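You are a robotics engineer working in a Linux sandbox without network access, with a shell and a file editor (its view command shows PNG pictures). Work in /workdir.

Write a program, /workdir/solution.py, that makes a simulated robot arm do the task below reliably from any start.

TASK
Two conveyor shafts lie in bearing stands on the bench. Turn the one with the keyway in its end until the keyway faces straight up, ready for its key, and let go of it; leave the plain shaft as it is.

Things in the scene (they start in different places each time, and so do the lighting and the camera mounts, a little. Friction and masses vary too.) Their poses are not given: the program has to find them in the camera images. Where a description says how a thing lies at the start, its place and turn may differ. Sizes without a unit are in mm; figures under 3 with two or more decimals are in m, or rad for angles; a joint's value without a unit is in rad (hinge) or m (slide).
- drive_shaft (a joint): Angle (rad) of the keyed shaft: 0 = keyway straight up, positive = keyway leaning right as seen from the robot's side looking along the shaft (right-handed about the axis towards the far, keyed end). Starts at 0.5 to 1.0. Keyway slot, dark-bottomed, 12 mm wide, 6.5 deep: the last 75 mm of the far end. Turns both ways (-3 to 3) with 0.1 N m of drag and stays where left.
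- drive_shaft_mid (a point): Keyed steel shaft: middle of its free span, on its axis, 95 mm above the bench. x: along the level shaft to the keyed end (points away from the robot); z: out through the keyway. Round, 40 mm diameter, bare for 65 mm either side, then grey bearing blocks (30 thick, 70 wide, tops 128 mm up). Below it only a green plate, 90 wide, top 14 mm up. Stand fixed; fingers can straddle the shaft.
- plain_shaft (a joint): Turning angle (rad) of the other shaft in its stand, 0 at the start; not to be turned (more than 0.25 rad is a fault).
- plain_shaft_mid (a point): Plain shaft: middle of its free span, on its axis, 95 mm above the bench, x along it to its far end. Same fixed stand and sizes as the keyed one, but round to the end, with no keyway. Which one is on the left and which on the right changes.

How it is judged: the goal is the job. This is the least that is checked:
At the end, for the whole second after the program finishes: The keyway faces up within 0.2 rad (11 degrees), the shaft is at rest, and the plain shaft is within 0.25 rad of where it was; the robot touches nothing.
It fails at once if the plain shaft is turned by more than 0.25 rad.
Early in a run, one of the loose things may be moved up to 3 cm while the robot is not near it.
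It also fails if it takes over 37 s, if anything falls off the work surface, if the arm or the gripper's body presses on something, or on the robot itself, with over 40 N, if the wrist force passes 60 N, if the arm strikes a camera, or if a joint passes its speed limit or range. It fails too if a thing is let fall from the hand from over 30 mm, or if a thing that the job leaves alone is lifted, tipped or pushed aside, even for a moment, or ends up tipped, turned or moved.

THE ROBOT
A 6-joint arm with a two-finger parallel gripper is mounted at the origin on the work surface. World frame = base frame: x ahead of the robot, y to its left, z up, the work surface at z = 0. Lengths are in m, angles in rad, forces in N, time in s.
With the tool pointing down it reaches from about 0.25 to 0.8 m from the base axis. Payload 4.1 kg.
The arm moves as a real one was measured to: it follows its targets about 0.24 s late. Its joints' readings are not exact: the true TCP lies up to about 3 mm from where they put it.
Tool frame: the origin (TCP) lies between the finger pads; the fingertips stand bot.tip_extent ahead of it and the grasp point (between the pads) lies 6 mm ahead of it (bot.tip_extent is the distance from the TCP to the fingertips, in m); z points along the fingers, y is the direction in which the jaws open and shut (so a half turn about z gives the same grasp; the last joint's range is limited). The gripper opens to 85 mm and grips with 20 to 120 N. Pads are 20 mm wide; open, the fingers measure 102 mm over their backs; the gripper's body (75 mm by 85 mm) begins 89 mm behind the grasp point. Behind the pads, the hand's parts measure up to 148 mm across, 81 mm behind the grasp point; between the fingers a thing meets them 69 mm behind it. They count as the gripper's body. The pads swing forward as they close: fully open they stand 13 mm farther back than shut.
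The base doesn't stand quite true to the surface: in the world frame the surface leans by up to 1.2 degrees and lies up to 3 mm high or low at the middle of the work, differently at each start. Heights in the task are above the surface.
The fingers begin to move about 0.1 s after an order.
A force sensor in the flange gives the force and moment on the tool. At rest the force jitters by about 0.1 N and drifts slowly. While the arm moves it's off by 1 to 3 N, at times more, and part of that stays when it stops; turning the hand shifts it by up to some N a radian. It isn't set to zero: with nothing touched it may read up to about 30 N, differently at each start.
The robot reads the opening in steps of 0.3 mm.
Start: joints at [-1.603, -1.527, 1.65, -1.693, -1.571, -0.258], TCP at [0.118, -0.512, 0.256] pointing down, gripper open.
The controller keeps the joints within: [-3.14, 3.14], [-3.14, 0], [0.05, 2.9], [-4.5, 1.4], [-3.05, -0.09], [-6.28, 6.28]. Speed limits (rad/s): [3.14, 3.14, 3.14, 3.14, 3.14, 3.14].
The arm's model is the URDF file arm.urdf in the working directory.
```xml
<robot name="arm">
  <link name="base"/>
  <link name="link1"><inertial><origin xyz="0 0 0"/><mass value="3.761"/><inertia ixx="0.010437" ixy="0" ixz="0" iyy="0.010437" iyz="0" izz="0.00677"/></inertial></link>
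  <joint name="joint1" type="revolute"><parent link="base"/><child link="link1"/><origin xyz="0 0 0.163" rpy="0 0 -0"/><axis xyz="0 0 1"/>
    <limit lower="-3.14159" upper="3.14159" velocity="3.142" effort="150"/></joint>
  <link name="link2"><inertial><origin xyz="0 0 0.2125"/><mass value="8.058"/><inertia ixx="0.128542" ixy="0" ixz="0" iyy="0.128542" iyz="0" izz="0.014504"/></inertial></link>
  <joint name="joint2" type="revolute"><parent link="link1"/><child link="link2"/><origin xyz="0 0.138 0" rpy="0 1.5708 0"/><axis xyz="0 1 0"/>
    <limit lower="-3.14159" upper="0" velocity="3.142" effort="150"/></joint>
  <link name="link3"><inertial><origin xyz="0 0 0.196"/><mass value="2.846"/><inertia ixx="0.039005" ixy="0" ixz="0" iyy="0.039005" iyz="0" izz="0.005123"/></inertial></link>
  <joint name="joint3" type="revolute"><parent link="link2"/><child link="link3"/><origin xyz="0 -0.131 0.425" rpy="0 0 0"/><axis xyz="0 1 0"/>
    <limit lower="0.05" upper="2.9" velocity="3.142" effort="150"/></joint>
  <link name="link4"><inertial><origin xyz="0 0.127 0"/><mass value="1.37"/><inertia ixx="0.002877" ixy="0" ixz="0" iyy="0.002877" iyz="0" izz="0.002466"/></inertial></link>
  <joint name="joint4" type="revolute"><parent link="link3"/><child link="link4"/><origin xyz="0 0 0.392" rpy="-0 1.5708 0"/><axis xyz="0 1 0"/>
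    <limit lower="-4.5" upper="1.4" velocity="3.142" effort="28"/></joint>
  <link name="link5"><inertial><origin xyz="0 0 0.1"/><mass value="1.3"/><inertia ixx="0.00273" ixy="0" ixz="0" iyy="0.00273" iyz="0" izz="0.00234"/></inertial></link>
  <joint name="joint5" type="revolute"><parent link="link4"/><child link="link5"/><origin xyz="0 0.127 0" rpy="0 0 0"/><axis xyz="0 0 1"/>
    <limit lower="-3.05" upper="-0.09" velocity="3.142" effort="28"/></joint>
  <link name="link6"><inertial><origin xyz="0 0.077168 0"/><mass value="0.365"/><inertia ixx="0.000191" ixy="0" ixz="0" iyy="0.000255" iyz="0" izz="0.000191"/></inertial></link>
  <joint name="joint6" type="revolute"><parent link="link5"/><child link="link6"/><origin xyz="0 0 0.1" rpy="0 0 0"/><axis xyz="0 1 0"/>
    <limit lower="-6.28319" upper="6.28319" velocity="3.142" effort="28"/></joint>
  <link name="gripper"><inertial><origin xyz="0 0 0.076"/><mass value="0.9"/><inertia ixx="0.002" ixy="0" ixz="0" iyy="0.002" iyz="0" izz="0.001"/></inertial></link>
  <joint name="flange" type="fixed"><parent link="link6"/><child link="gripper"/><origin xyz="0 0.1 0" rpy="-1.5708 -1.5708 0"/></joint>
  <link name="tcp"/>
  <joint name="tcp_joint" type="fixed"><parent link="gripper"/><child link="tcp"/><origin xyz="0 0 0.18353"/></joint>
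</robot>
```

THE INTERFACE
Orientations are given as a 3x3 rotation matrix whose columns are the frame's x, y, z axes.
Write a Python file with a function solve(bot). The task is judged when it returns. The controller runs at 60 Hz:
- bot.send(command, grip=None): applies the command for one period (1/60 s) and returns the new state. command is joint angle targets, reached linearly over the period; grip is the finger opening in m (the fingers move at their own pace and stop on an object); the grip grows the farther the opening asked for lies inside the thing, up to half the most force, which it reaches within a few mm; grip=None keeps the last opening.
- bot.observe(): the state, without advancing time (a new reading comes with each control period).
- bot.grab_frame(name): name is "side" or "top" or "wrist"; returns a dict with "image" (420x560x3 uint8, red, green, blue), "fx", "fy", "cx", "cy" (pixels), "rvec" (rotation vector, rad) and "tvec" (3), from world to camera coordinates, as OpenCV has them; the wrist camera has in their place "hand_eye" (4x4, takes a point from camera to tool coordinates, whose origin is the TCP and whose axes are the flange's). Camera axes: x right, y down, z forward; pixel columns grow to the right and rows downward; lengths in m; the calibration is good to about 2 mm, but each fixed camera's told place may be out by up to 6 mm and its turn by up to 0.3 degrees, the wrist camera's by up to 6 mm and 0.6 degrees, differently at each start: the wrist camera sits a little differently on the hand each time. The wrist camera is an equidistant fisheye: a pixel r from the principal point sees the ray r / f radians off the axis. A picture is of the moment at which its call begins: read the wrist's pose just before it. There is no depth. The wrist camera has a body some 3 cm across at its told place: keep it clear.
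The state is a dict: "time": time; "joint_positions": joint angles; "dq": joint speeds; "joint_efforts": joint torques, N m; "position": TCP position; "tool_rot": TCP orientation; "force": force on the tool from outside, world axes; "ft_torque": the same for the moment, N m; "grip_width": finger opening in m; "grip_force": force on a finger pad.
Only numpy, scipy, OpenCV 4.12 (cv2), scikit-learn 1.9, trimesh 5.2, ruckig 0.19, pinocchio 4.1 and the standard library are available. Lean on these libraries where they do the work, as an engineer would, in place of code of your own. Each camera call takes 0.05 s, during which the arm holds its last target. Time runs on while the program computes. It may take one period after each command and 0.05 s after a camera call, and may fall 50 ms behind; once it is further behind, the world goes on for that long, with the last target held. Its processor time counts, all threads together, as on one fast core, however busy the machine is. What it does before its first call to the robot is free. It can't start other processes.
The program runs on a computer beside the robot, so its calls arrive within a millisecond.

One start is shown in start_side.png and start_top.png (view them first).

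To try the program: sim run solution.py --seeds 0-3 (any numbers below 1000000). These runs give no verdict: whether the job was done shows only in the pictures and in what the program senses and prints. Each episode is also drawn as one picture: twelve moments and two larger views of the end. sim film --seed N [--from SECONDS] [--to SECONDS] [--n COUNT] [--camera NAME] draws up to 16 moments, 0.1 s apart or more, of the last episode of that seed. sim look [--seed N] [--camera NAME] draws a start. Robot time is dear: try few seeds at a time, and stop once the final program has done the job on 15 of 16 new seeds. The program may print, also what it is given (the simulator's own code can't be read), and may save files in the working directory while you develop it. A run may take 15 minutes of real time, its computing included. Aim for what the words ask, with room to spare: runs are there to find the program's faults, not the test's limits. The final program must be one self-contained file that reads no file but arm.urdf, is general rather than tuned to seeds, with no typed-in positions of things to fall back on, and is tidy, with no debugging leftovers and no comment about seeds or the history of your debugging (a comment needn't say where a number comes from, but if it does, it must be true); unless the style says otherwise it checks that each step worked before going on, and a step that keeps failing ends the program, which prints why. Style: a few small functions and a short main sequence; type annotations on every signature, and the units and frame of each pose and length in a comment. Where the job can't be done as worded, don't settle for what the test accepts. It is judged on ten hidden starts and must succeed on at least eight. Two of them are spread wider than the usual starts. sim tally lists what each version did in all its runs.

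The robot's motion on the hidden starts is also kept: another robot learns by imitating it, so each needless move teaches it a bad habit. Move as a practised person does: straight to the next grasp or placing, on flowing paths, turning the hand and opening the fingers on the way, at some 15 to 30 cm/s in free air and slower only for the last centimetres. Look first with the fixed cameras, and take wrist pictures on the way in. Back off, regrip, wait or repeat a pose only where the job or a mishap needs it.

View /workdir/start_side.png

View /workdir/start_top.png

```bash
cd /workdir; ls -la; sim --help; sim run --help; sim look --help; sim film --help; nproc
```

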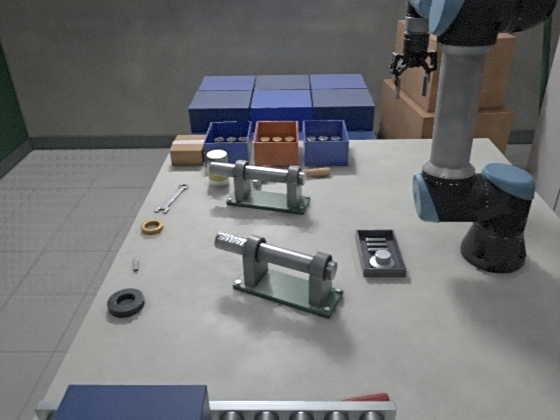

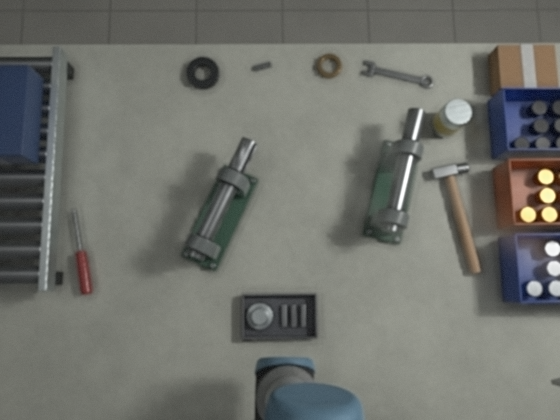

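```text
total 596
drwxr-xr-x  3 agent agent   4096 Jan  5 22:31 .
drwxr-xr-x 23 root  root    4096 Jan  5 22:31 ..
-rw-r--r--  1 agent agent   2854 Jan  1  1970 arm.urdf
drwxr-xr-x  2 agent agent   4096 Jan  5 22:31 pics
-rw-r--r--  1 agent agent 313617 Jan  1  1970 start_side.png
-rw-r--r--  1 agent agent 275377 Jan  1  1970 start_top.png
usage: sim [-h] {run,look,film,tally} ...

positional arguments:
  {run,look,film,tally}

options:
  -h, --help            show this help message and exit
usage: sim run [-h] [--seeds SEEDS] [--film] program

positional arguments:
  program

options:
  -h, --help     show this help message and exit
  --seeds SEEDS
  --film
usage: sim look [-h] [--seed SEED] [--camera CAMERA]

options:
  -h, --help       show this help message and exit
  --seed SEED
  --camera CAMERA
usage: sim film [-h] [--seed SEED] [--from START] [--to STOP] [--n N]
                [--camera CAMERA]

options:
  -h, --help       show this help message and exit
  --seed SEED
  --from START
  --to STOP
  --n N
  --camera CAMERA
4
```

```bash
cd /workdir; mkdir -p data; cat > grab.py <<'E'
import pickle,time,numpy as np
def solve(bot):
    s=bot.observe()
    d={n:bot.grab_frame(n) for n in ("top","side","wrist")}
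    d['s']=s
    pickle.dump(d,open(f"data/g{time.time():.3f}.pkl","wb"))
    print(bot.tip_extent,s,[a for a in dir(bot) if a[0]!='_'])
    for n in ("top","side","wrist"): print({k:v for k,v in d[n].items() if k!='image'})
E
time sim run grab.py --seeds 0-1; sim look --seed 2 --camera top; ls pics data
```

```text
seed 0: ran (1.45 s)
  peaks (forces smoothed over 0.04 s; joint_speed as a share of its limit): {'wrist_N': 0.02, 'joint_speed': 0.0}
  printed:
    0.025 {'time': 0.0, 'joint_positions': array([-1.603104, -1.527096,  1.649604, -1.6932  , -1.5708  , -0.258108]), 'dq': array([ 0.00038736, -0.00068217, -0.00260683,  0.00065145, -0.00230488,
           -0.00039299]), 'joint_efforts': array([-1.00677160e-01, -2.44025175e+01, -2.29887984e+01, -2.60000809e+00,
           -6.36641812e-03,  2.52343598e-02]), 'position': array([ 0.11753253, -0.51166277,  0.25615472]), 'tool_rot': array([[ 2.23886445e-01, -9.74615237e-01, -3.01318586e-07],
           [-9.74615232e-01, -2.23886443e-01,  1.04391004e-04],
           [-1.01808524e-04, -2.30780611e-05, -9.99999995e-01]]), 'force': array([ 3.15906378,  5.83936124, -9.76610737]), 'ft_torque': array([ 0.20297823, -0.0138774 ,  0.05873528]), 'grip_force': 0.0, 'grip_width': 0.085544} ['Unreachable', 'grab_frame', 'observe', 'send', 'tip_extent']
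    {'fx': 536.5158448849442, 'fy': 536.5158448849442, 'cx': 276.1081585272513, 'cy': 204.1376125491383, 'rvec': array([ 2.12210558, -2.13933092,  0.16823838]), 'tvec': array([0.00640572, 0.53515112, 1.18702629])}
    {'fx': 493.5821383429518, 'fy': 493.5821383429518, 'cx': 278.87799526147336, 'cy': 206.56463721588509, 'rvec': array([-0.04248463,  2.73572704, -1.53254418]), 'tvec': array([0.51961597, 0.12343153, 1.21182518])}
    {'fx': 325.19226210127806, 'fy': 325.19226210127806, 'cx': 277.3413583418365, 'cy': 205.44849350032527, 'hand_eye': array([[ 4.18818244e-04, -9.72650944e-01, -2.32271321e-01,
             6.89308985e-02],
           [ 9.99999795e-01,  5.20078953e-04, -3.74721796e-04,
            -4.39976447e-03],
           [ 4.85272934e-04, -2.32271116e-01,  9.72650962e-01,
            -1.63049371e-01],
           [ 0.00000000e+00,  0.00000000e+00,  0.00000000e+00,
             1.00000000e+00]])}
seed 1: ran (1.45 s)
  peaks (forces smoothed over 0.04 s; joint_speed as a share of its limit): {'wrist_N': 0.02, 'joint_speed': 0.0}
  printed:
    0.025 {'time': 0.0, 'joint_positions': array([-1.603104, -1.527096,  1.649604, -1.6932  , -1.5708  , -0.258096]), 'dq': array([-0.00037628,  0.00028169, -0.00159072,  0.00011276,  0.00202165,
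            0.00175682]), 'joint_efforts': array([  0.51636036, -25.0024966 , -22.90199397,  -2.56910439,
             0.09007384,   0.05884967]), 'position': array([ 0.11753253, -0.51166277,  0.25615472]), 'tool_rot': array([[ 2.23874749e-01, -9.74617923e-01, -3.01318586e-07],
           [-9.74617918e-01, -2.23874748e-01,  1.04391004e-04],
           [-1.01808801e-04, -2.30768394e-05, -9.99999995e-01]]), 'force': array([ 0.80538251, -5.7325025 , -2.52279277]), 'ft_torque': array([0.02559938, 0.00227506, 0.02344588]), 'grip_force': 0.0, 'grip_width': 0.085544} ['Unreachable', 'grab_frame', 'observe', 'send', 'tip_extent']
    {'fx': 536.5158448849442, 'fy': 536.5158448849442, 'cx': 276.1081585272513, 'cy': 204.1376125491383, 'rvec': array([ 2.11740607, -2.16103581,  0.16893112]), 'tvec': array([0.0267974 , 0.5303052 , 1.21311004])}
    {'fx': 493.5821383429518, 'fy': 493.5821383429518, 'cx': 278.87799526147336, 'cy': 206.56463721588509, 'rvec': array([ 0.00881474,  2.73697733, -1.54114687]), 'tvec': array([0.52005043, 0.10117855, 1.23783244])}
    {'fx': 325.19226210127806, 'fy': 325.19226210127806, 'cx': 277.3413583418365, 'cy': 205.44849350032527, 'hand_eye': array([[ 4.18818244e-04, -9.72650944e-01, -2.32271321e-01,
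             6.89312872e-02],
           [ 9.99999795e-01,  5.20078953e-04, -3.74721796e-04,
            -4.40263544e-03],
           [ 4.85272934e-04, -2.32271116e-01,  9.72650962e-01,
            -1.63043928e-01],
           [ 0.00000000e+00,  0.00000000e+00,  0.00000000e+00,
             1.00000000e+00]])}
2 run
picture: /workdir/pics/look_1.png
data:
g1799188334.526.pkl
g1799188334.580.pkl

pics:
look_1.png

real	0m4.414s
user	0m0.033s
sys	0m0.008s
```

```bash
cd /workdir; sim run grab.py --seeds 2-9 >/dev/null; cat > v.py <<'E'
import pickle,glob,cv2,numpy as np
D=[pickle.load(open(f,'rb')) for f in sorted(glob.glob('data/g*.pkl'))]
def ortho(f,z,res=.001):
    X,Y=np.meshgrid(np.arange(.85,.25,-res),np.arange(.45,-.45,-res),indexing='ij')
    P=np.stack([X,Y,X*0+z],-1)@cv2.Rodrigues(f['rvec'])[0].T+f['tvec']
    return cv2.remap(f['image'],(P[...,0]/P[...,2]*f['fx']+f['cx']).astype('f4'),(P[...,1]/P[...,2]*f['fy']+f['cy']).astype('f4'),cv2.INTER_CUBIC)
if __name__=='__main__':
    o=[ortho(d['top'],.095,.0014) for d in D[:9]]
    cv2.imwrite('a.png',np.vstack([np.hstack(o[i:i+3]) for i in (0,3,6)])[...,::-1])
    o=[d['side']['image'] for d in D[:9]]
    cv2.imwrite('b.png',np.vstack([np.hstack(o[i:i+3]) for i in (0,3,6)])[...,::-1])
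    for n in('top','side'):
        f=D[0][n];print(-cv2.Rodrigues(f['rvec'])[0].T@f['tvec'])
E
python v.py
```

View /workdir/a.png

View /workdir/b.png

```text
[ 0.33138205 -0.00771027  1.25920041]
[0.51250257 0.97974571 0.72883183]
```

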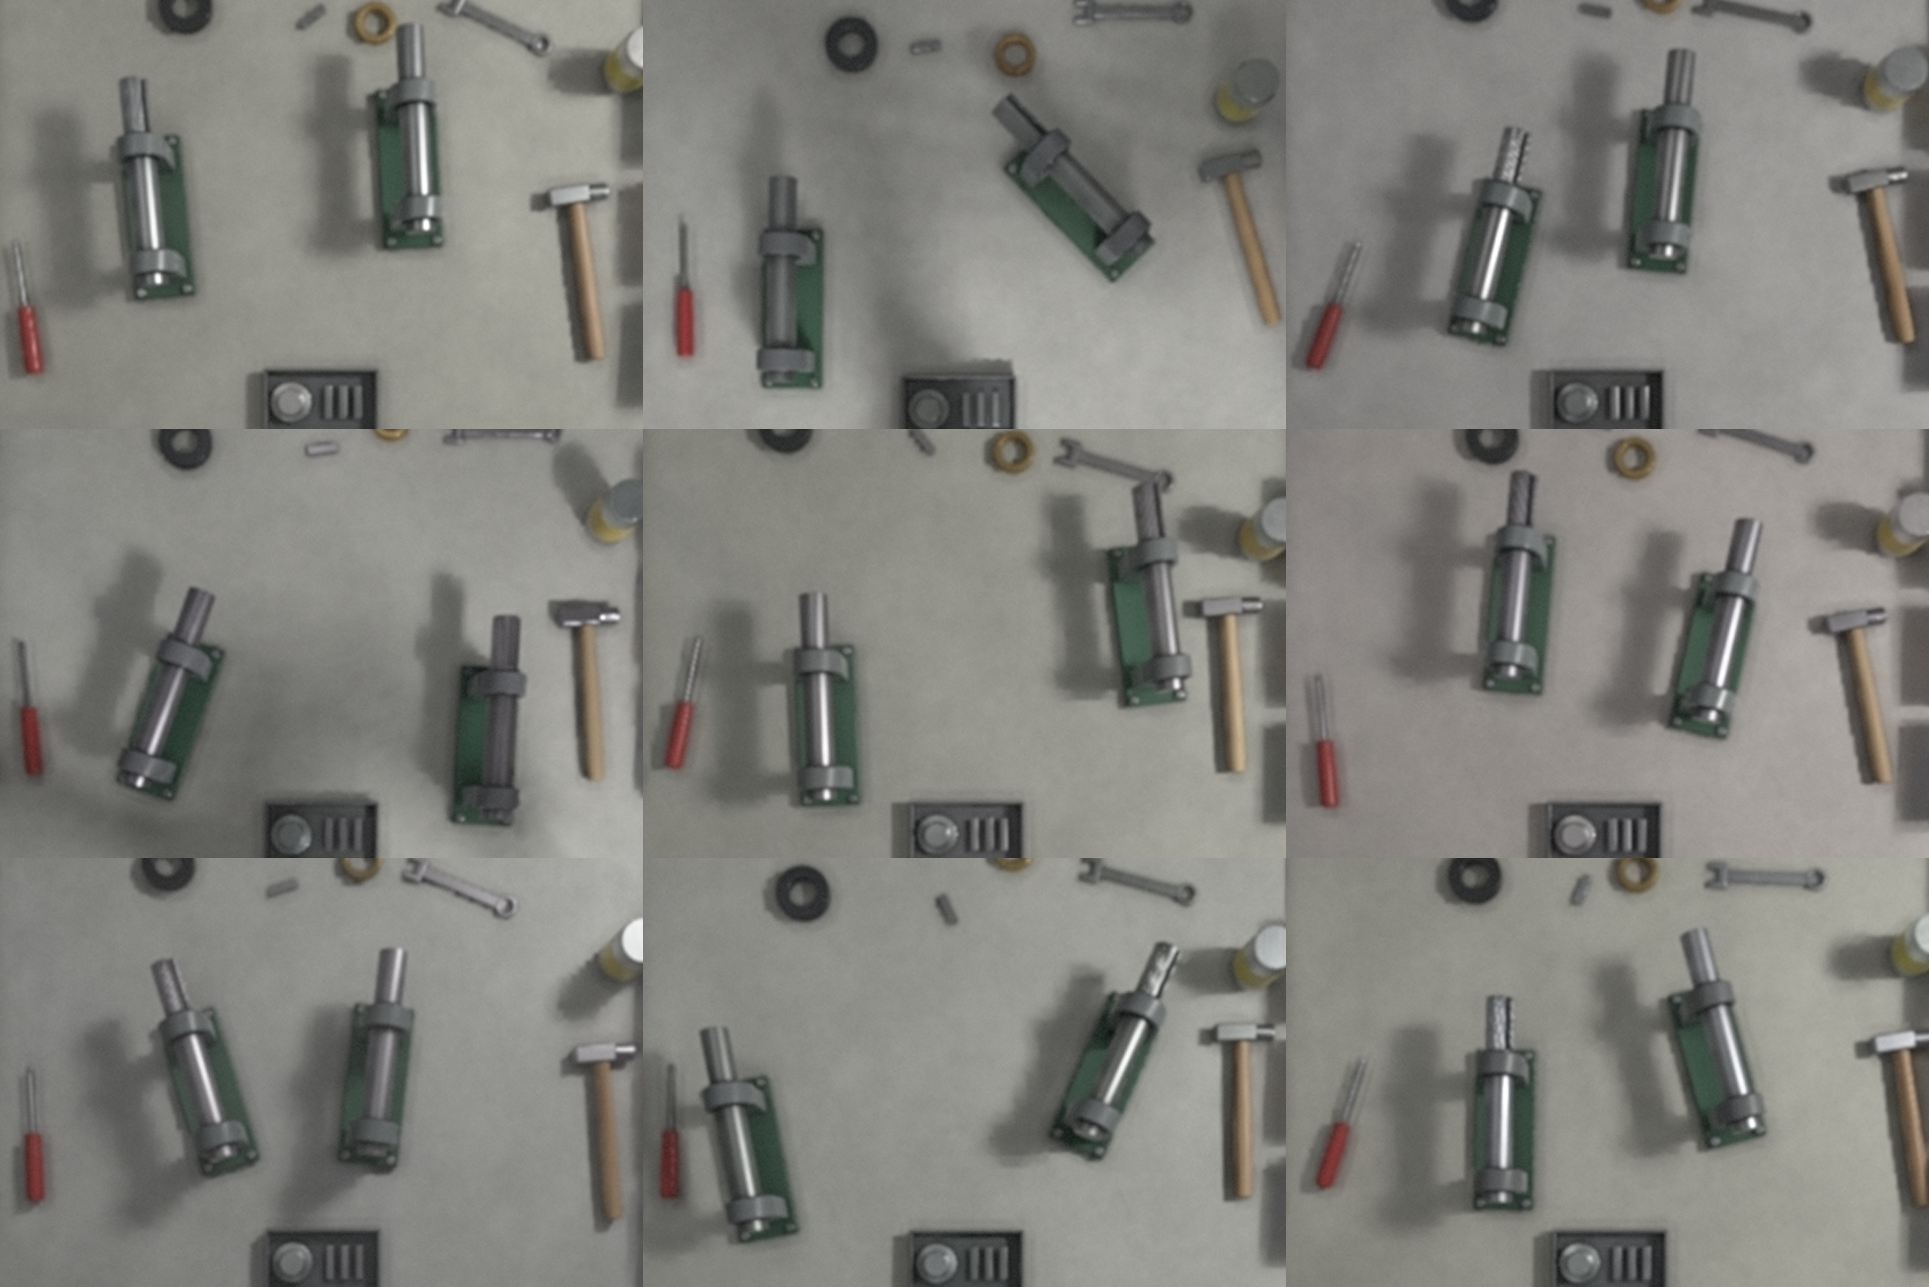

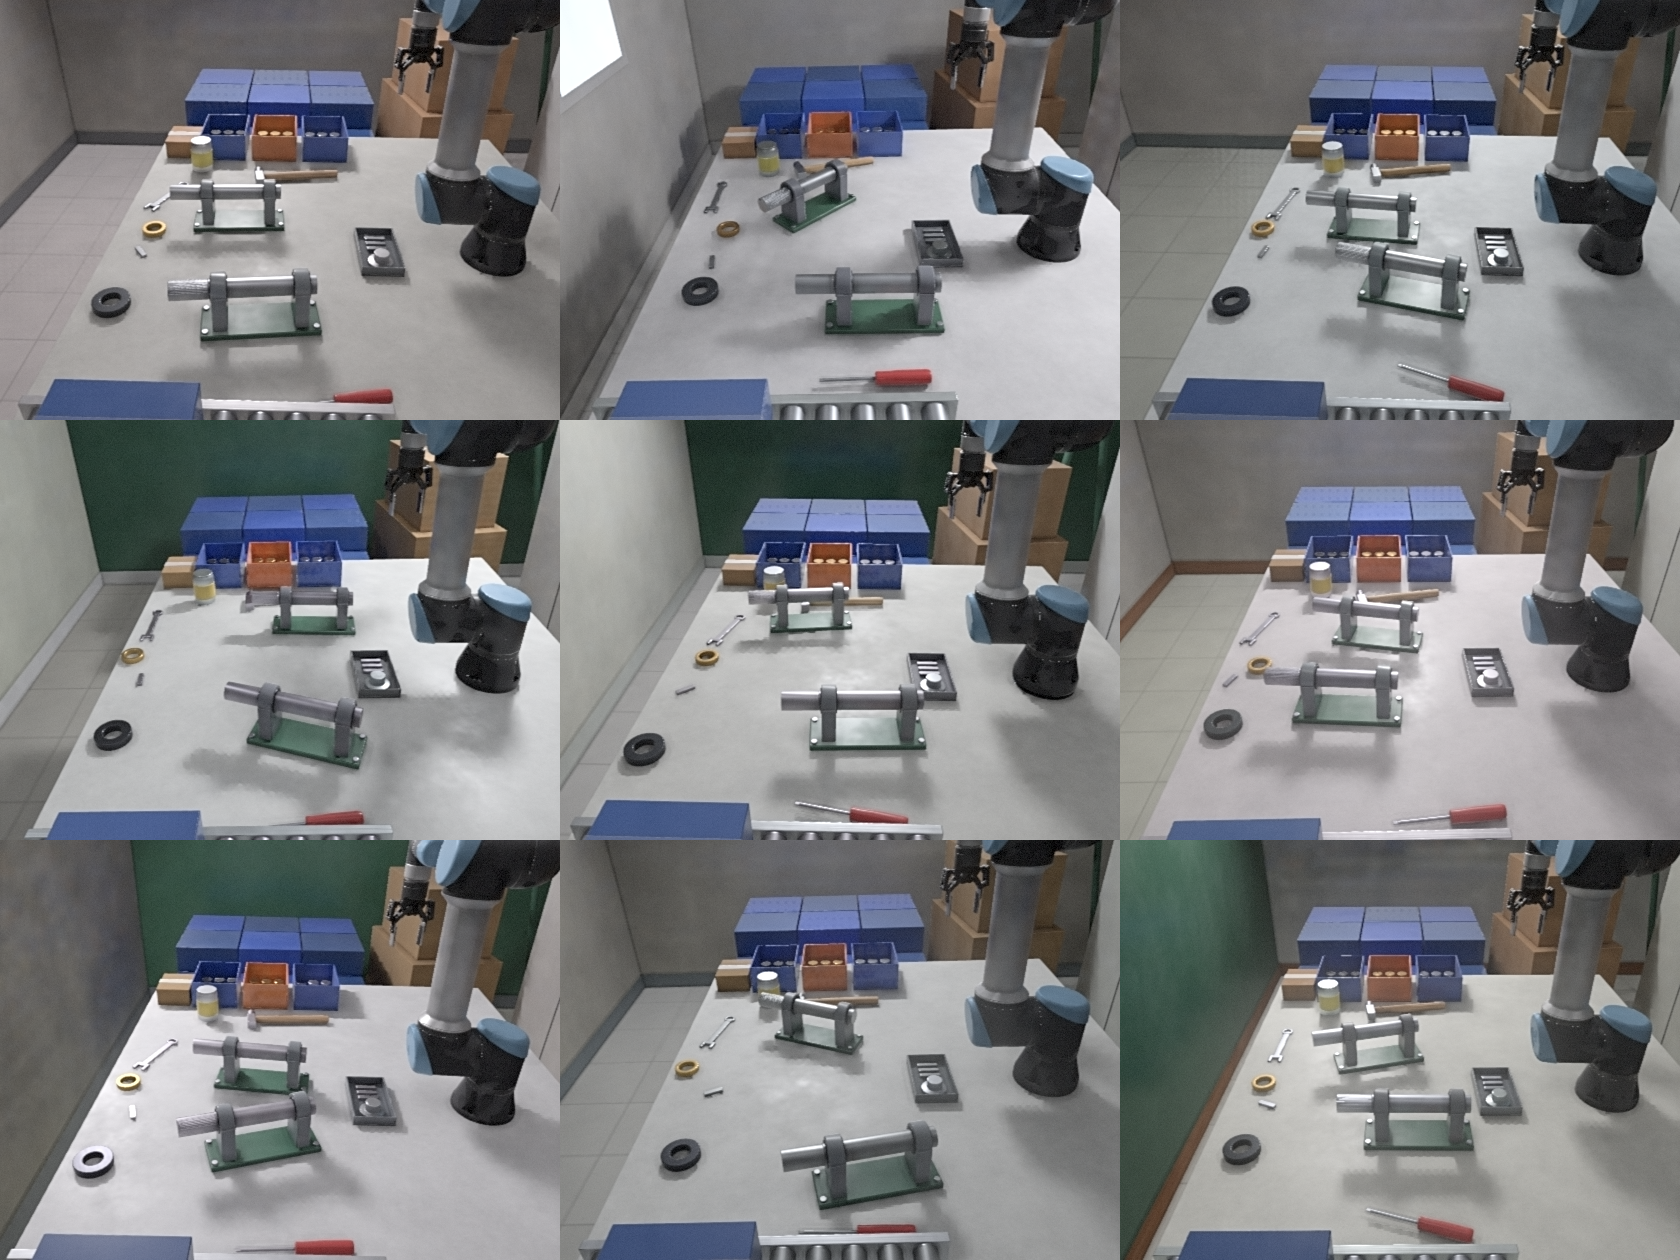

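```bash
cd /workdir; cat > v2.py <<'E'
from v import *
o=[d['wrist']['image'] for d in D[:9]]
cv2.imwrite('b.png',np.vstack([np.hstack(o[i:i+3]) for i in (0,3,6)])[...,::-1])
a=cv2.resize(D[0]['side']['image'][250:350,150:340],None,fx=6,fy=6,interpolation=cv2.INTER_CUBIC)
b=cv2.resize(D[3]['side']['image'][250:360,200:390],None,fx=6,fy=6,interpolation=cv2.INTER_CUBIC)
cv2.imwrite('a.png',np.vstack([a,b])[...,::-1])
for d in D: print(d['wrist']['hand_eye'][:3,3],d['wrist']['fx'],d['top']['fx'])
E
python v2.py
```

View /workdir/a.png

View /workdir/b.png

```text
[ 0.0689309  -0.00439976 -0.16304937] 325.19226210127806 536.5158448849442
[ 0.06893129 -0.00440264 -0.16304393] 325.19226210127806 536.5158448849442
[ 0.06893653 -0.00440491 -0.16303829] 325.19226210127806 536.5158448849442
[ 0.0689367  -0.00440298 -0.16304176] 325.19226210127806 536.5158448849442
[ 0.06893366 -0.00440114 -0.163046  ] 325.19226210127806 536.5158448849442
[ 0.06892914 -0.00440319 -0.16304353] 325.19226210127806 536.5158448849442
[ 0.06893188 -0.00440214 -0.16304467] 325.19226210127806 536.5158448849442
[ 0.06893029 -0.0044052  -0.16303951] 325.19226210127806 536.5158448849442
[ 0.06893798 -0.00440508 -0.16303757] 325.19226210127806 536.5158448849442
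[ 0.06892942 -0.00440424 -0.16304153] 325.19226210127806 536.5158448849442
```

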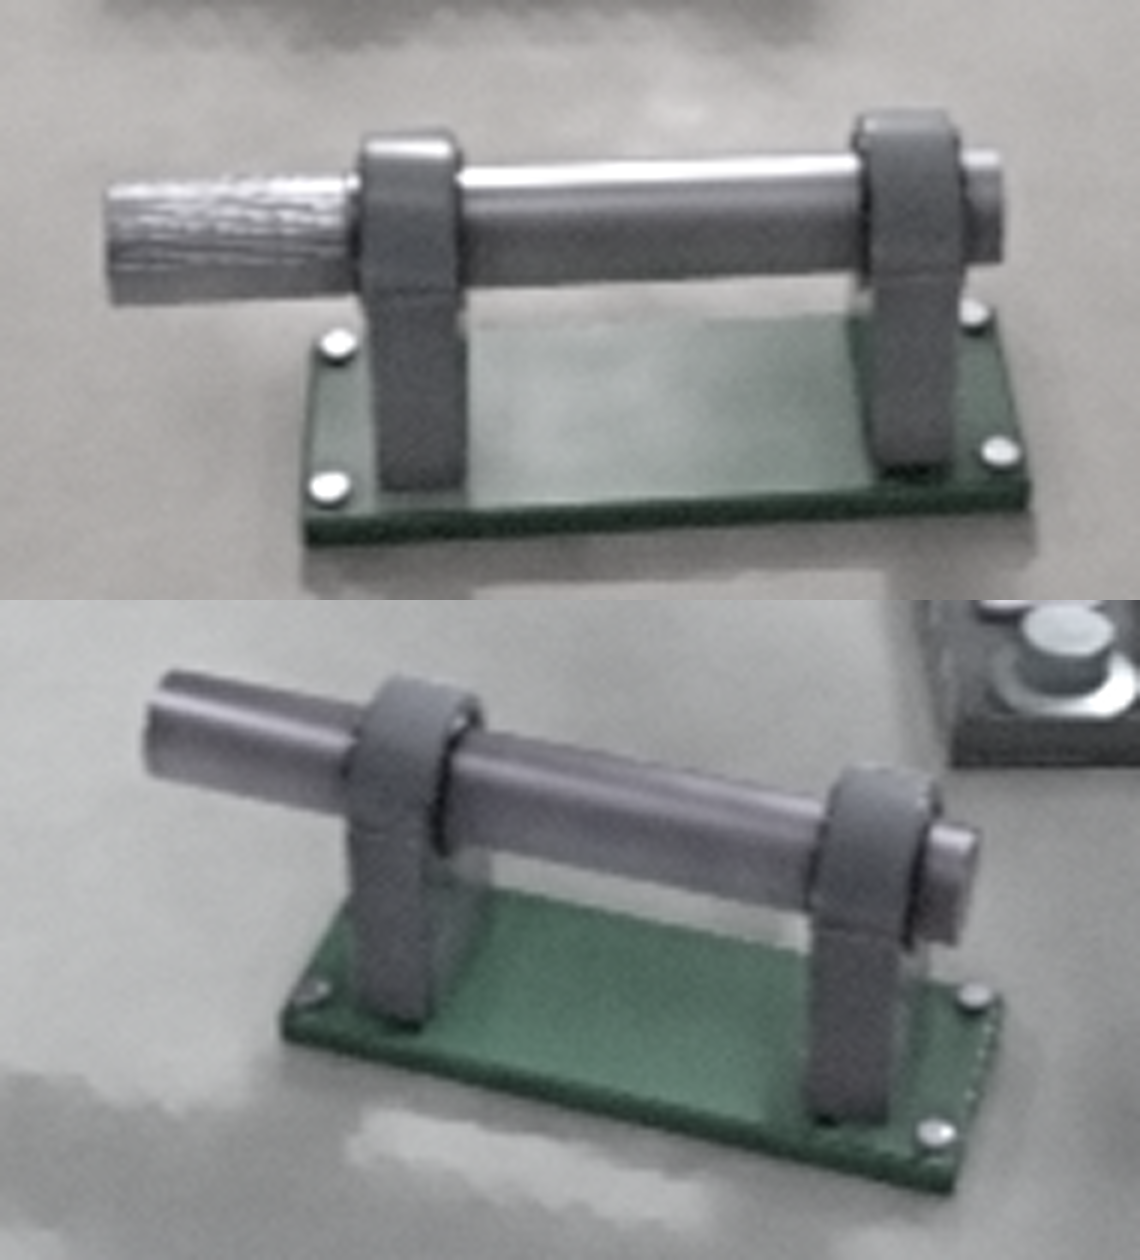

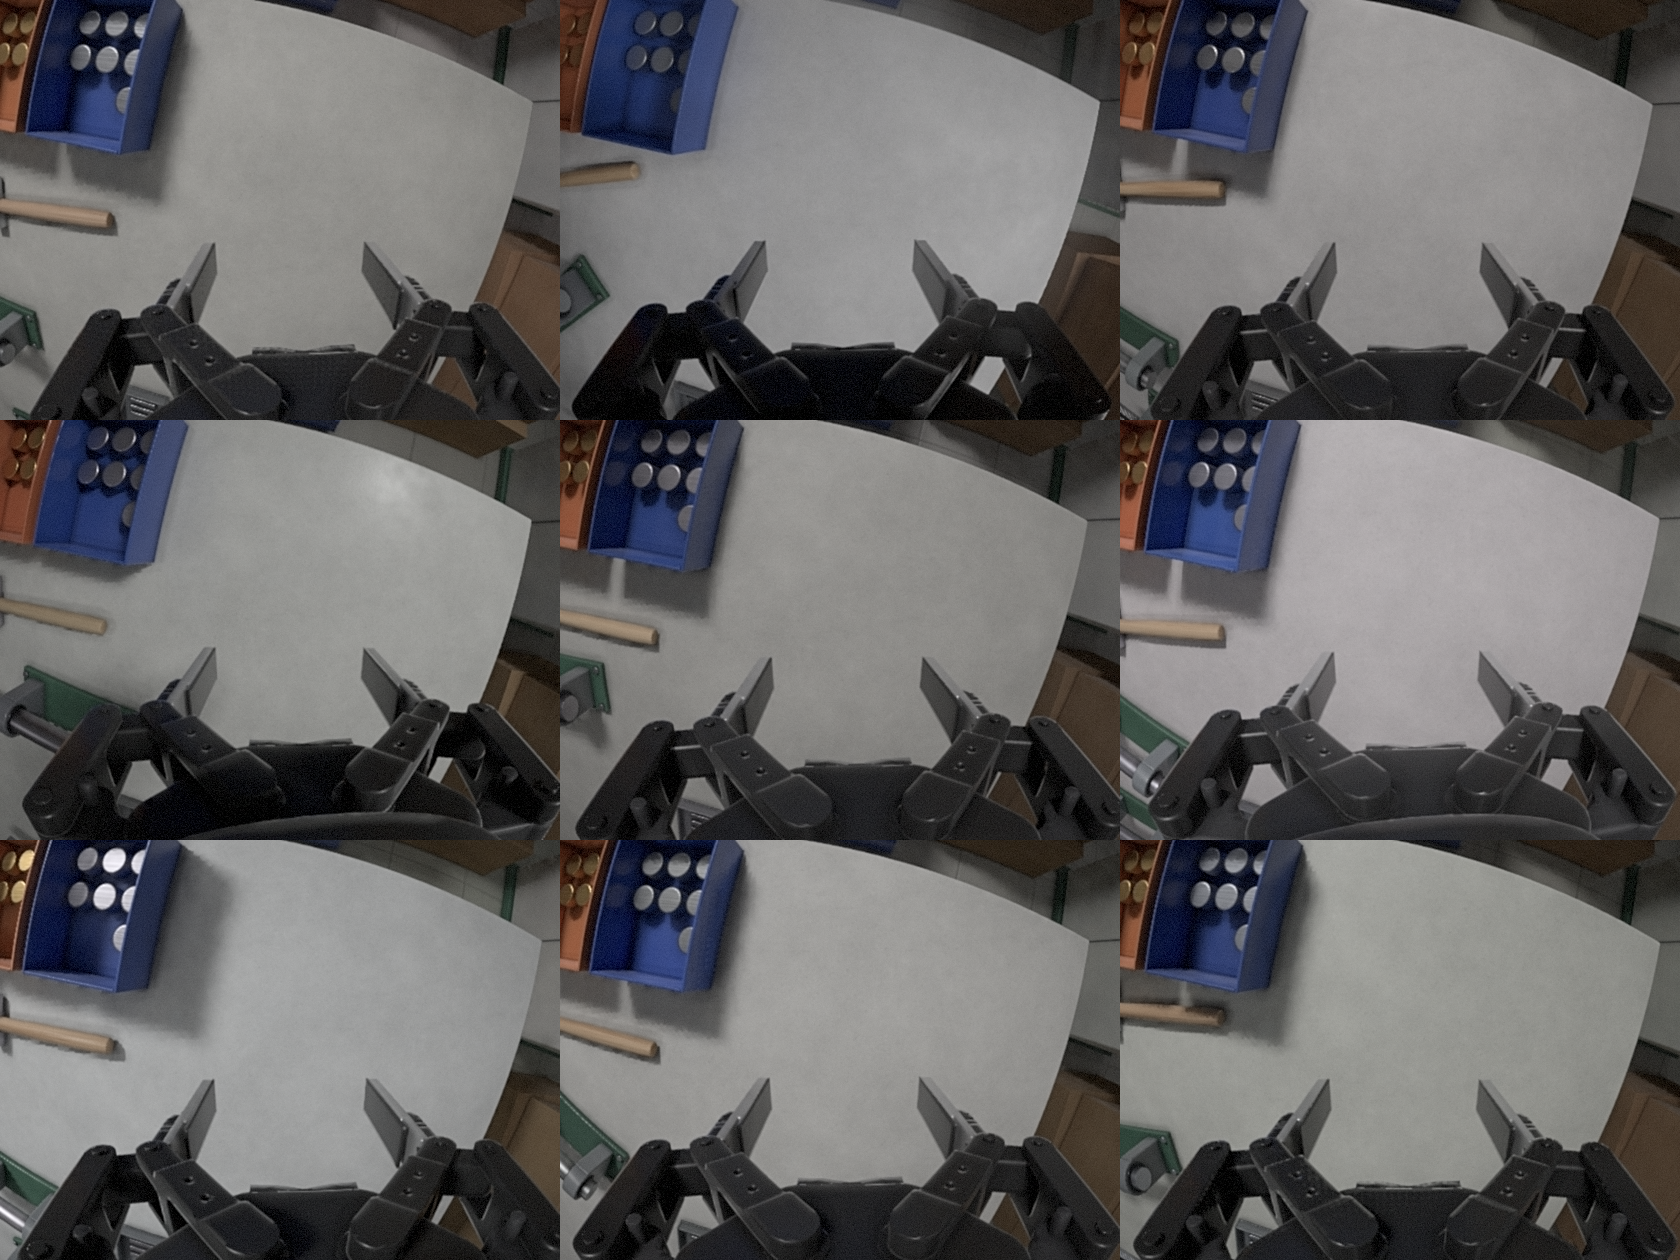

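```bash
cd /workdir; cat > solution.py <<'E'
"""Turn the keyed conveyor shaft until its keyway faces up.

Units are m, rad, s and N. A pose is a 4x4 matrix, in the world frame unless said otherwise.
Stand frame: origin on the shaft's axis at mid-span, x towards the far end, y left, z up.
A roll is an angle about the stand's x axis: 0 is straight up, positive leans right.
"""
from dataclasses import dataclass
from typing import Any, Callable, Optional

import cv2
import numpy as np
import pinocchio as pin
from scipy.ndimage import gaussian_filter1d, map_coordinates, uniform_filter1d
from scipy.spatial.transform import Rotation

Array = np.ndarray
cv2.setNumThreads(1)

# The stand (m, stand frame).
AXIS_HEIGHT = 0.095  # above the bench
SHAFT_RADIUS, SHAFT_NEAR, SHAFT_FAR = 0.020, -0.110, 0.175
BLOCK_INNER, BLOCK_OUTER, BLOCK_HALF_WIDTH, BLOCK_RADIUS = 0.065, 0.095, 0.035, 0.033
PLATE_HALF_LENGTH, PLATE_HALF_WIDTH, PLATE_TOP = 0.120, 0.045, -0.081
KEYWAY_WIDTH, KEYWAY_DEPTH = 0.012, 0.0065


# ---------------------------------------------------------------- geometry and pictures

def pose(position: Any = (0, 0, 0), turn: Any = (0, 0, 0)) -> Array:
    """Pose from a position (m) and a rotation vector (rad)."""
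    return pin.SE3(pin.exp3(np.array(turn, float)), np.array(position, float)).homogeneous


def moved(transform: Array, points: Array) -> Array:
    """Points (..., 3; m) taken from a pose's own frame to its parent frame."""
    return points @ transform[:3, :3].T + transform[:3, 3]


@dataclass
class View:
    """A picture and the pose of its camera."""
    frame: dict
    camera: Array

    def pixels(self, points: Array) -> Array:
        """Column and row (px) of points (..., 3; m, world)."""
        p, f = moved(np.linalg.inv(self.camera), points), self.frame
        off_axis = np.hypot(p[..., :1], p[..., 1:2]) + 1e-12
        scale = np.arctan2(off_axis, p[..., 2:]) / off_axis if "hand_eye" in f else 1 / p[..., 2:]
        return p[..., :2] * scale * (f["fx"], f["fy"]) + (f["cx"], f["cy"])

    def colours(self, pixels: Array) -> Array:
        """Colours at a grid of pixels (n, m, 2); NaN outside the picture."""
        return cv2.remap(self.frame["image"].astype(np.float32), pixels.astype(np.float32), None,
                         cv2.INTER_LINEAR, borderValue=(np.nan,) * 3)


def fixed_view(frame: dict) -> View:
    """The view of a fixed camera."""
    return View(frame, np.linalg.inv(pose(frame["tvec"], frame["rvec"])))


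# ---------------------------------------------------------------- finding the stands

def on_cylinder(x: Any, roll: Any, radius: float) -> Array:
    """Points (m, stand frame) at the given places along the axis and rolls about it."""
    return np.stack(np.broadcast_arrays(x, -radius * np.sin(roll), radius * np.cos(roll)), -1)


def hidden(points: Array, eye: Array) -> Array:
    """Which points the stand itself hides from an eye (all m, stand frame)."""
    rays = (eye - points) / np.linalg.norm(eye - points, axis=1, keepdims=True)
    x, y, z = (points + np.arange(0.003, 0.17, 0.004)[:, None, None] * rays).T
    radius = np.hypot(y, z) + 0.0005
    shaft = (radius < SHAFT_RADIUS) & (x > SHAFT_NEAR) & (x < SHAFT_FAR)
    profile = (radius < BLOCK_RADIUS) | ((abs(y) < BLOCK_HALF_WIDTH) & (z < 0))
    block = profile & (abs(x) > BLOCK_INNER) & (abs(x) < BLOCK_OUTER)
    return (shaft | block).any(axis=1)


def outline(eye: Array) -> tuple[Array, Array]:
    """Points on the stand's edges seen from an eye, and the edges' directions (m, stand frame)."""
    def line(a: Any, b: Any) -> Array:
        return np.linspace(a, b, 2 + int(np.linalg.norm(np.subtract(a, b)) / 0.006))

    facing, distance = np.arctan2(-eye[1], eye[2]), np.hypot(eye[1], eye[2])
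    arc = facing + np.linspace(-1.2, 1.2, 10)
    edges = [on_cylinder(x, arc + np.pi * (side * (eye[0] - x) > 0), SHAFT_RADIUS)
             for x, side in ((SHAFT_NEAR, -1), (SHAFT_FAR, 1))]
    for side in (-1, 1):
        x, y = side * PLATE_HALF_LENGTH, side * PLATE_HALF_WIDTH
        z_end, z_side = np.where(side * (eye[:2] - (x, y)) > 0, -AXIS_HEIGHT, PLATE_TOP)
        edges += [line((x, -y, z_end), (x, y, z_end)), line((-x, y, z_side), (x, y, z_side))]
        edges += [on_cylinder(side * face, arc, BLOCK_RADIUS) for face in (BLOCK_INNER, BLOCK_OUTER)]
        for start, end, radius in ((-BLOCK_INNER, BLOCK_INNER, SHAFT_RADIUS),
                                   (BLOCK_OUTER, SHAFT_FAR, SHAFT_RADIUS),
                                   (BLOCK_INNER, BLOCK_OUTER, BLOCK_RADIUS),
                                   (-BLOCK_OUTER, -BLOCK_INNER, BLOCK_RADIUS)):
            limb = facing + side * np.arccos(radius / distance)
            if radius == SHAFT_RADIUS or abs(limb) < 1.3:
                edges.append(line(*on_cylinder([start, end], limb, radius)))
            else:
                edges.append(line(*on_cylinder([start, end], side * np.pi / 2, BLOCK_HALF_WIDTH)))
    points = np.vstack([(edge[1:] + edge[:-1]) / 2 for edge in edges])
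    directions = np.vstack([np.diff(edge, axis=0) for edge in edges])
    seen = ~hidden(points, eye)
    return points[seen], directions[seen]


def edge_profiles(view: View, stand: Array, reach: int) -> tuple[Array, Array, Array]:
    """Outline points (m, stand frame), their normals in the picture, and the colour
    gradient along each normal, in half-pixel steps from -reach to reach px."""
    points, directions = outline(moved(np.linalg.inv(stand), view.camera[:3, 3]))
    pixels = view.pixels(moved(stand, points))
    normals = (view.pixels(moved(stand, points + 0.1 * directions)) - pixels)[:, ::-1] * (1, -1)
    normals /= np.linalg.norm(normals, axis=1, keepdims=True)
    steps = np.arange(-reach - 1, reach + 1.1, 0.5)
    colours = view.colours(pixels[:, None] + steps[:, None] * normals[:, None])
    gradient = np.linalg.norm(colours[:, 4:] - colours[:, :-4], axis=2)
    usable = np.isfinite(gradient).all(axis=1)
    return points[usable], normals[usable], gradient[usable]


def edge_jacobian(view: View, stand: Array, points: Array, normals: Array) -> Array:
    """How far edges move along their normals (px) per shift (m) and turn (rad) in the stand frame."""
    here = view.pixels(moved(stand, points))
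    there = [view.pixels(moved(stand @ pose(d[:3], d[3:]), points)) for d in 1e-5 * np.eye(6)]
    return ((there - here) * normals).sum(axis=2).T / 1e-5


def fit_stand(views: list[View], guess: Array, spread: Array, reaches: tuple) -> tuple[Array, float]:
    """Fit the stand's outline to the edges in the pictures, searching reaches (px) in turn.
    spread is the guess's uncertainty (m, rad; stand frame). Returns the pose and the
    share of the outline that lies on an edge."""
    change = np.zeros(6)
    for reach in reaches:
        stand, rows, gaps = guess @ pose(change[:3], change[3:]), [], []
        steps = np.arange(-reach, reach + 0.1, 0.5)
        for view in views:
            points, normals, gradient = edge_profiles(view, stand, reach)
            peak = steps[(gradient * np.exp(-0.5 * (steps / reach) ** 2)).argmax(axis=1)]
            mass = (gradient ** 4 + 1e-9) * (abs(steps - peak[:, None]) <= 1.5)
            rows.append(edge_jacobian(view, stand, points, normals))
            gaps.append(np.where(gradient.max(axis=1) > 12, mass @ steps / mass.sum(axis=1), 1e3))
        jacobian, gap, step = np.vstack(rows), np.concatenate(gaps), np.zeros(6)
        for tolerance in (reach, reach / 2, reach / 4, reach / 4):
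            weighted = jacobian.T * 0.3 / (1 + ((gap - jacobian @ step) / tolerance) ** 2) ** 2
            step = np.linalg.solve(weighted @ jacobian + np.diag(spread ** -2.0),
                                   weighted @ gap - change / spread ** 2)
        change += step
    share = np.sum(abs(gap - jacobian @ step) < 1.2) / max(len(gap), 40)
    return guess @ pose(change[:3], change[3:]), float(share)


def snap_stand(top: View, guess: Array) -> Array:
    """The pose, slid and turned on the bench near a guess, whose outline covers the most edge."""
    reach = 24  # px
    points, normals, gradient = edge_profiles(top, guess, reach)
    trials = np.mgrid[-0.03:0.0301:0.003, -0.03:0.0301:0.003, -0.14:0.141:0.02].reshape(3, -1).T
    shifts = trials @ edge_jacobian(top, guess, points, normals)[:, [0, 1, 5]].T
    index = np.clip(2 * (shifts + reach) + 0.5, 0, 4 * reach).astype(int)
    x, y, yaw = trials[np.sqrt(gradient)[np.arange(len(points)), index].sum(axis=1).argmax()]
    return guess @ pose((x, y, 0), (0, 0, yaw))


def find_plates(top: View) -> list[Array]:
    """Rough poses of the two stands, from their green plates."""
    cell = 0.005  # m
    x, y = np.mgrid[0.15:0.92:cell, -0.6:0.6:cell]  # m, world
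    plane = np.dstack([x, y, np.full_like(x, AXIS_HEIGHT + PLATE_TOP)])
    colours = np.nan_to_num(top.colours(top.pixels(plane))) + 5
    red, green, blue = np.moveaxis(colours / np.median(colours, axis=(0, 1)), 2, 0)
    greenness = np.clip((green / np.maximum(red, blue) - 1.06) / 0.08, 0, 1).astype(np.float32)
    u, v = np.mgrid[-32:33, -32:33] * cell
    yaws, scores = np.arange(-1.4, 1.41, 0.07), []
    for yaw in yaws:
        outside = np.maximum(abs(u * np.cos(yaw) + v * np.sin(yaw)) - PLATE_HALF_LENGTH,
                             abs(v * np.cos(yaw) - u * np.sin(yaw)) - PLATE_HALF_WIDTH)
        kernel = np.interp(outside, (-0.045, 0, 0.006, 0.02, 0.025), (1.1, 1, -1, -1, 0))
        scores.append(cv2.filter2D(greenness, -1, kernel, borderType=cv2.BORDER_CONSTANT))
    scores, stands = np.array(scores), []
    for _ in range(2):
        k, i, j = np.unravel_index(scores.argmax(), scores.shape)
        stands.append(pose((x[i, j], y[i, j], AXIS_HEIGHT), (0, 0, yaws[k])))
        scores[:, np.hypot(x - x[i, j], y - y[i, j]) < 0.13] = -np.inf
    return stands
E
cat > t1.py <<'E'
from v import *
import solution as S,time
from solution import *
SP=np.array([.02,.02,.005,.01,.01,.1])
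def draw(v,st,sc=3,half=80):
    p,_=outline(moved(np.linalg.inv(st),v.camera[:3,3]));px=v.pixels(moved(st,p))
    c=v.pixels(moved(st,np.array([.02,0,-.03])))
    M=np.array([[sc,0,-sc*(c[0]-half)],[0,sc,-sc*(c[1]-half)]])
    im=cv2.warpAffine(v.frame['image'],M,(int(2*half*sc),)*2,flags=cv2.INTER_CUBIC)
    for q in px: cv2.circle(im,tuple(np.round(M@[*q,1]).astype(int)),1,(255,0,0),-1)
    return im
if __name__=='__main__':
  ims=[];R=[]
  for d in D:
    t=time.process_time()
    top,side=fixed_view(d['top']),fixed_view(d['side'])
    for g in sorted(find_plates(top),key=lambda s:s[1,3]):
        s1=snap_stand(top,g)
        s2,q2=fit_stand([top],s1,SP*[1,1,.3,.3,.3,1],(3,2))
        s3,q3=fit_stand([top,side],s2,SP,(6,4,3))
        print(np.round(g[:3,3]*1e3),np.round(s2[:3,3]*1e3,1),np.round(s3[:3,3]*1e3,1),np.round(pin.log3(s3[:3,:3]),3),round(q2,2),round(q3,2))
        ims+=[draw(top,s3,2,96),draw(side,s3,2,96)];R.append((top,side,s3))
    print(time.process_time()-t)
  cv2.imwrite('a.png',np.vstack([np.hstack(ims[i:i+4]) for i in range(0,16,4)])[...,::-1])
  for n in 'PLATE_HALF_LENGTH SHAFT_NEAR SHAFT_FAR BLOCK_RADIUS BLOCK_HALF_WIDTH'.split():
    v0=getattr(S,n);out=[]
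    for dv in np.arange(-6,7,2)*1e-3:
        setattr(S,n,v0+dv);out.append((round(v0+dv,3).item(),round(np.mean([fit_stand([v],s,SP,(3,2,2))[1] for a,b,s in R for v in (a,b)]),3).item()))
    setattr(S,n,v0);print(n,out)
E
OMP_NUM_THREADS=1 python t1.py
```

View /workdir/a.png

```text
[ 615. -125.   95.] [ 634.3 -117.5   94.9] [ 630.  -117.3   98.5] [-0.001  0.002  0.054] 0.61 0.57
[685. -15.  95.] [702.4 -53.   95. ] [703.  -51.4  99.9] [0.000e+00 1.000e-03 1.256e+00] 0.22 0.19
0.26027114700000004
[ 560. -160.   95.] [ 579.8 -172.9   94.9] [ 579.5 -171.9   99.9] [-0.    -0.002  0.771] 0.92 0.66
[410. 230.  95.] [425.4 257.2  94.9] [425.8 255.4 101.4] [ 0.01   0.006 -0.006] 0.92 0.72
0.22675274599999995
[580. -80.  95.] [600.9 -84.7  95. ] [601.5 -85.5  89.5] [ 0.005  0.    -0.104] 0.72 0.7
[475. 170.  95.] [496.4 174.2  95.1] [494.7 173.   97.6] [-0.006  0.005 -0.243] 0.57 0.65
0.207635424
[ 405. -225.   95.] [ 411.9 -246.5   94.8] [ 413.8 -248.6   87.9] [ 0.007  0.001 -0.068] 0.75 0.72
[445. 205.  95.] [459.5 232.4  95. ] [457.2 228.   96.9] [ 0.007  0.007 -0.353] 0.59 0.64
0.22661883799999982
[ 580. -255.   95.] [ 593.9 -267.9   94.9] [ 592.6 -266.9  100.1] [ 0.008 -0.003  0.095] 0.65 0.72
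[420. 175.  95.] [444.1 171.   95. ] [443.1 171.6  92.9] [-0.005 -0.008  0.047] 0.48 0.41
0.22613341499999984
[ 535. -155.   95.] [ 548.5 -154.6   95. ] [ 548.4 -158.1   98.5] [ 0.002  0.006 -0.21 ] 0.6 0.63
[590. 135.  95.] [611.6 133.   94.9] [612.  132.   95.7] [ 0.008  0.007 -0.084] 0.67 0.68
0.1832117550000001
[535. -80.  95.] [544.6 -80.6  95. ] [544.6 -80.9  95.4] [ 0.005  0.005 -0.114] 0.75 0.78
[535.  55.  95.] [513.5  40.6  95. ] [513.5  39.3  97.4] [-1.000e-03 -0.000e+00  1.316e+00] 0.23 0.23
0.18932642900000007
[ 535. -195.   95.] [ 563.6 -211.6   94.9] [ 563.8 -212.6   92.4] [ 0.006 -0.    -0.415] 0.68 0.75
[425. 295.  95.] [436.5 318.9  94.9] [436.4 317.6  98.9] [-0.    -0.006  0.19 ] 0.79 0.77
0.18489693699999998
[ 550. -145.   95.] [ 571.4 -152.8   95. ] [ 570.6 -151.3  106.4] [-0.    -0.001  0.271] 0.7 0.63
[445. 150.  95.] [478.3 154.8  95. ] [477.1 153.   98.6] [ 0.009  0.006 -0.012] 0.7 0.75
0.2518599429999999
[ 615. -190.   95.] [ 645.6 -199.8   94.9] [ 647.3 -201.8   82. ] [ 0.     0.005 -0.206] 0.72 0.74
[475. 250.  95.] [502.5 278.9  94.9] [504.1 281.   83.6] [-0.004  0.011  0.271] 0.79 0.63
0.19447374500000025
PLATE_HALF_LENGTH [(0.114, 0.664), (0.116, 0.689), (0.118, 0.713), (0.12, 0.72), (0.122, 0.695), (0.124, 0.653), (0.126, 0.638)]
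SHAFT_NEAR [(-0.116, 0.698), (-0.114, 0.701), (-0.112, 0.714), (-0.11, 0.72), (-0.108, 0.718), (-0.106, 0.71), (-0.104, 0.706)]
SHAFT_FAR [(0.169, 0.69), (0.171, 0.7), (0.173, 0.713), (0.175, 0.72), (0.177, 0.713), (0.179, 0.692), (0.181, 0.685)]
BLOCK_RADIUS [(0.027, 0.697), (0.029, 0.708), (0.031, 0.714), (0.033, 0.72), (0.035, 0.709), (0.037, 0.705), (0.039, 0.696)]
BLOCK_HALF_WIDTH [(0.029, 0.732), (0.031, 0.731), (0.033, 0.723), (0.035, 0.72), (0.037, 0.717), (0.039, 0.711), (0.041, 0.703)]
```

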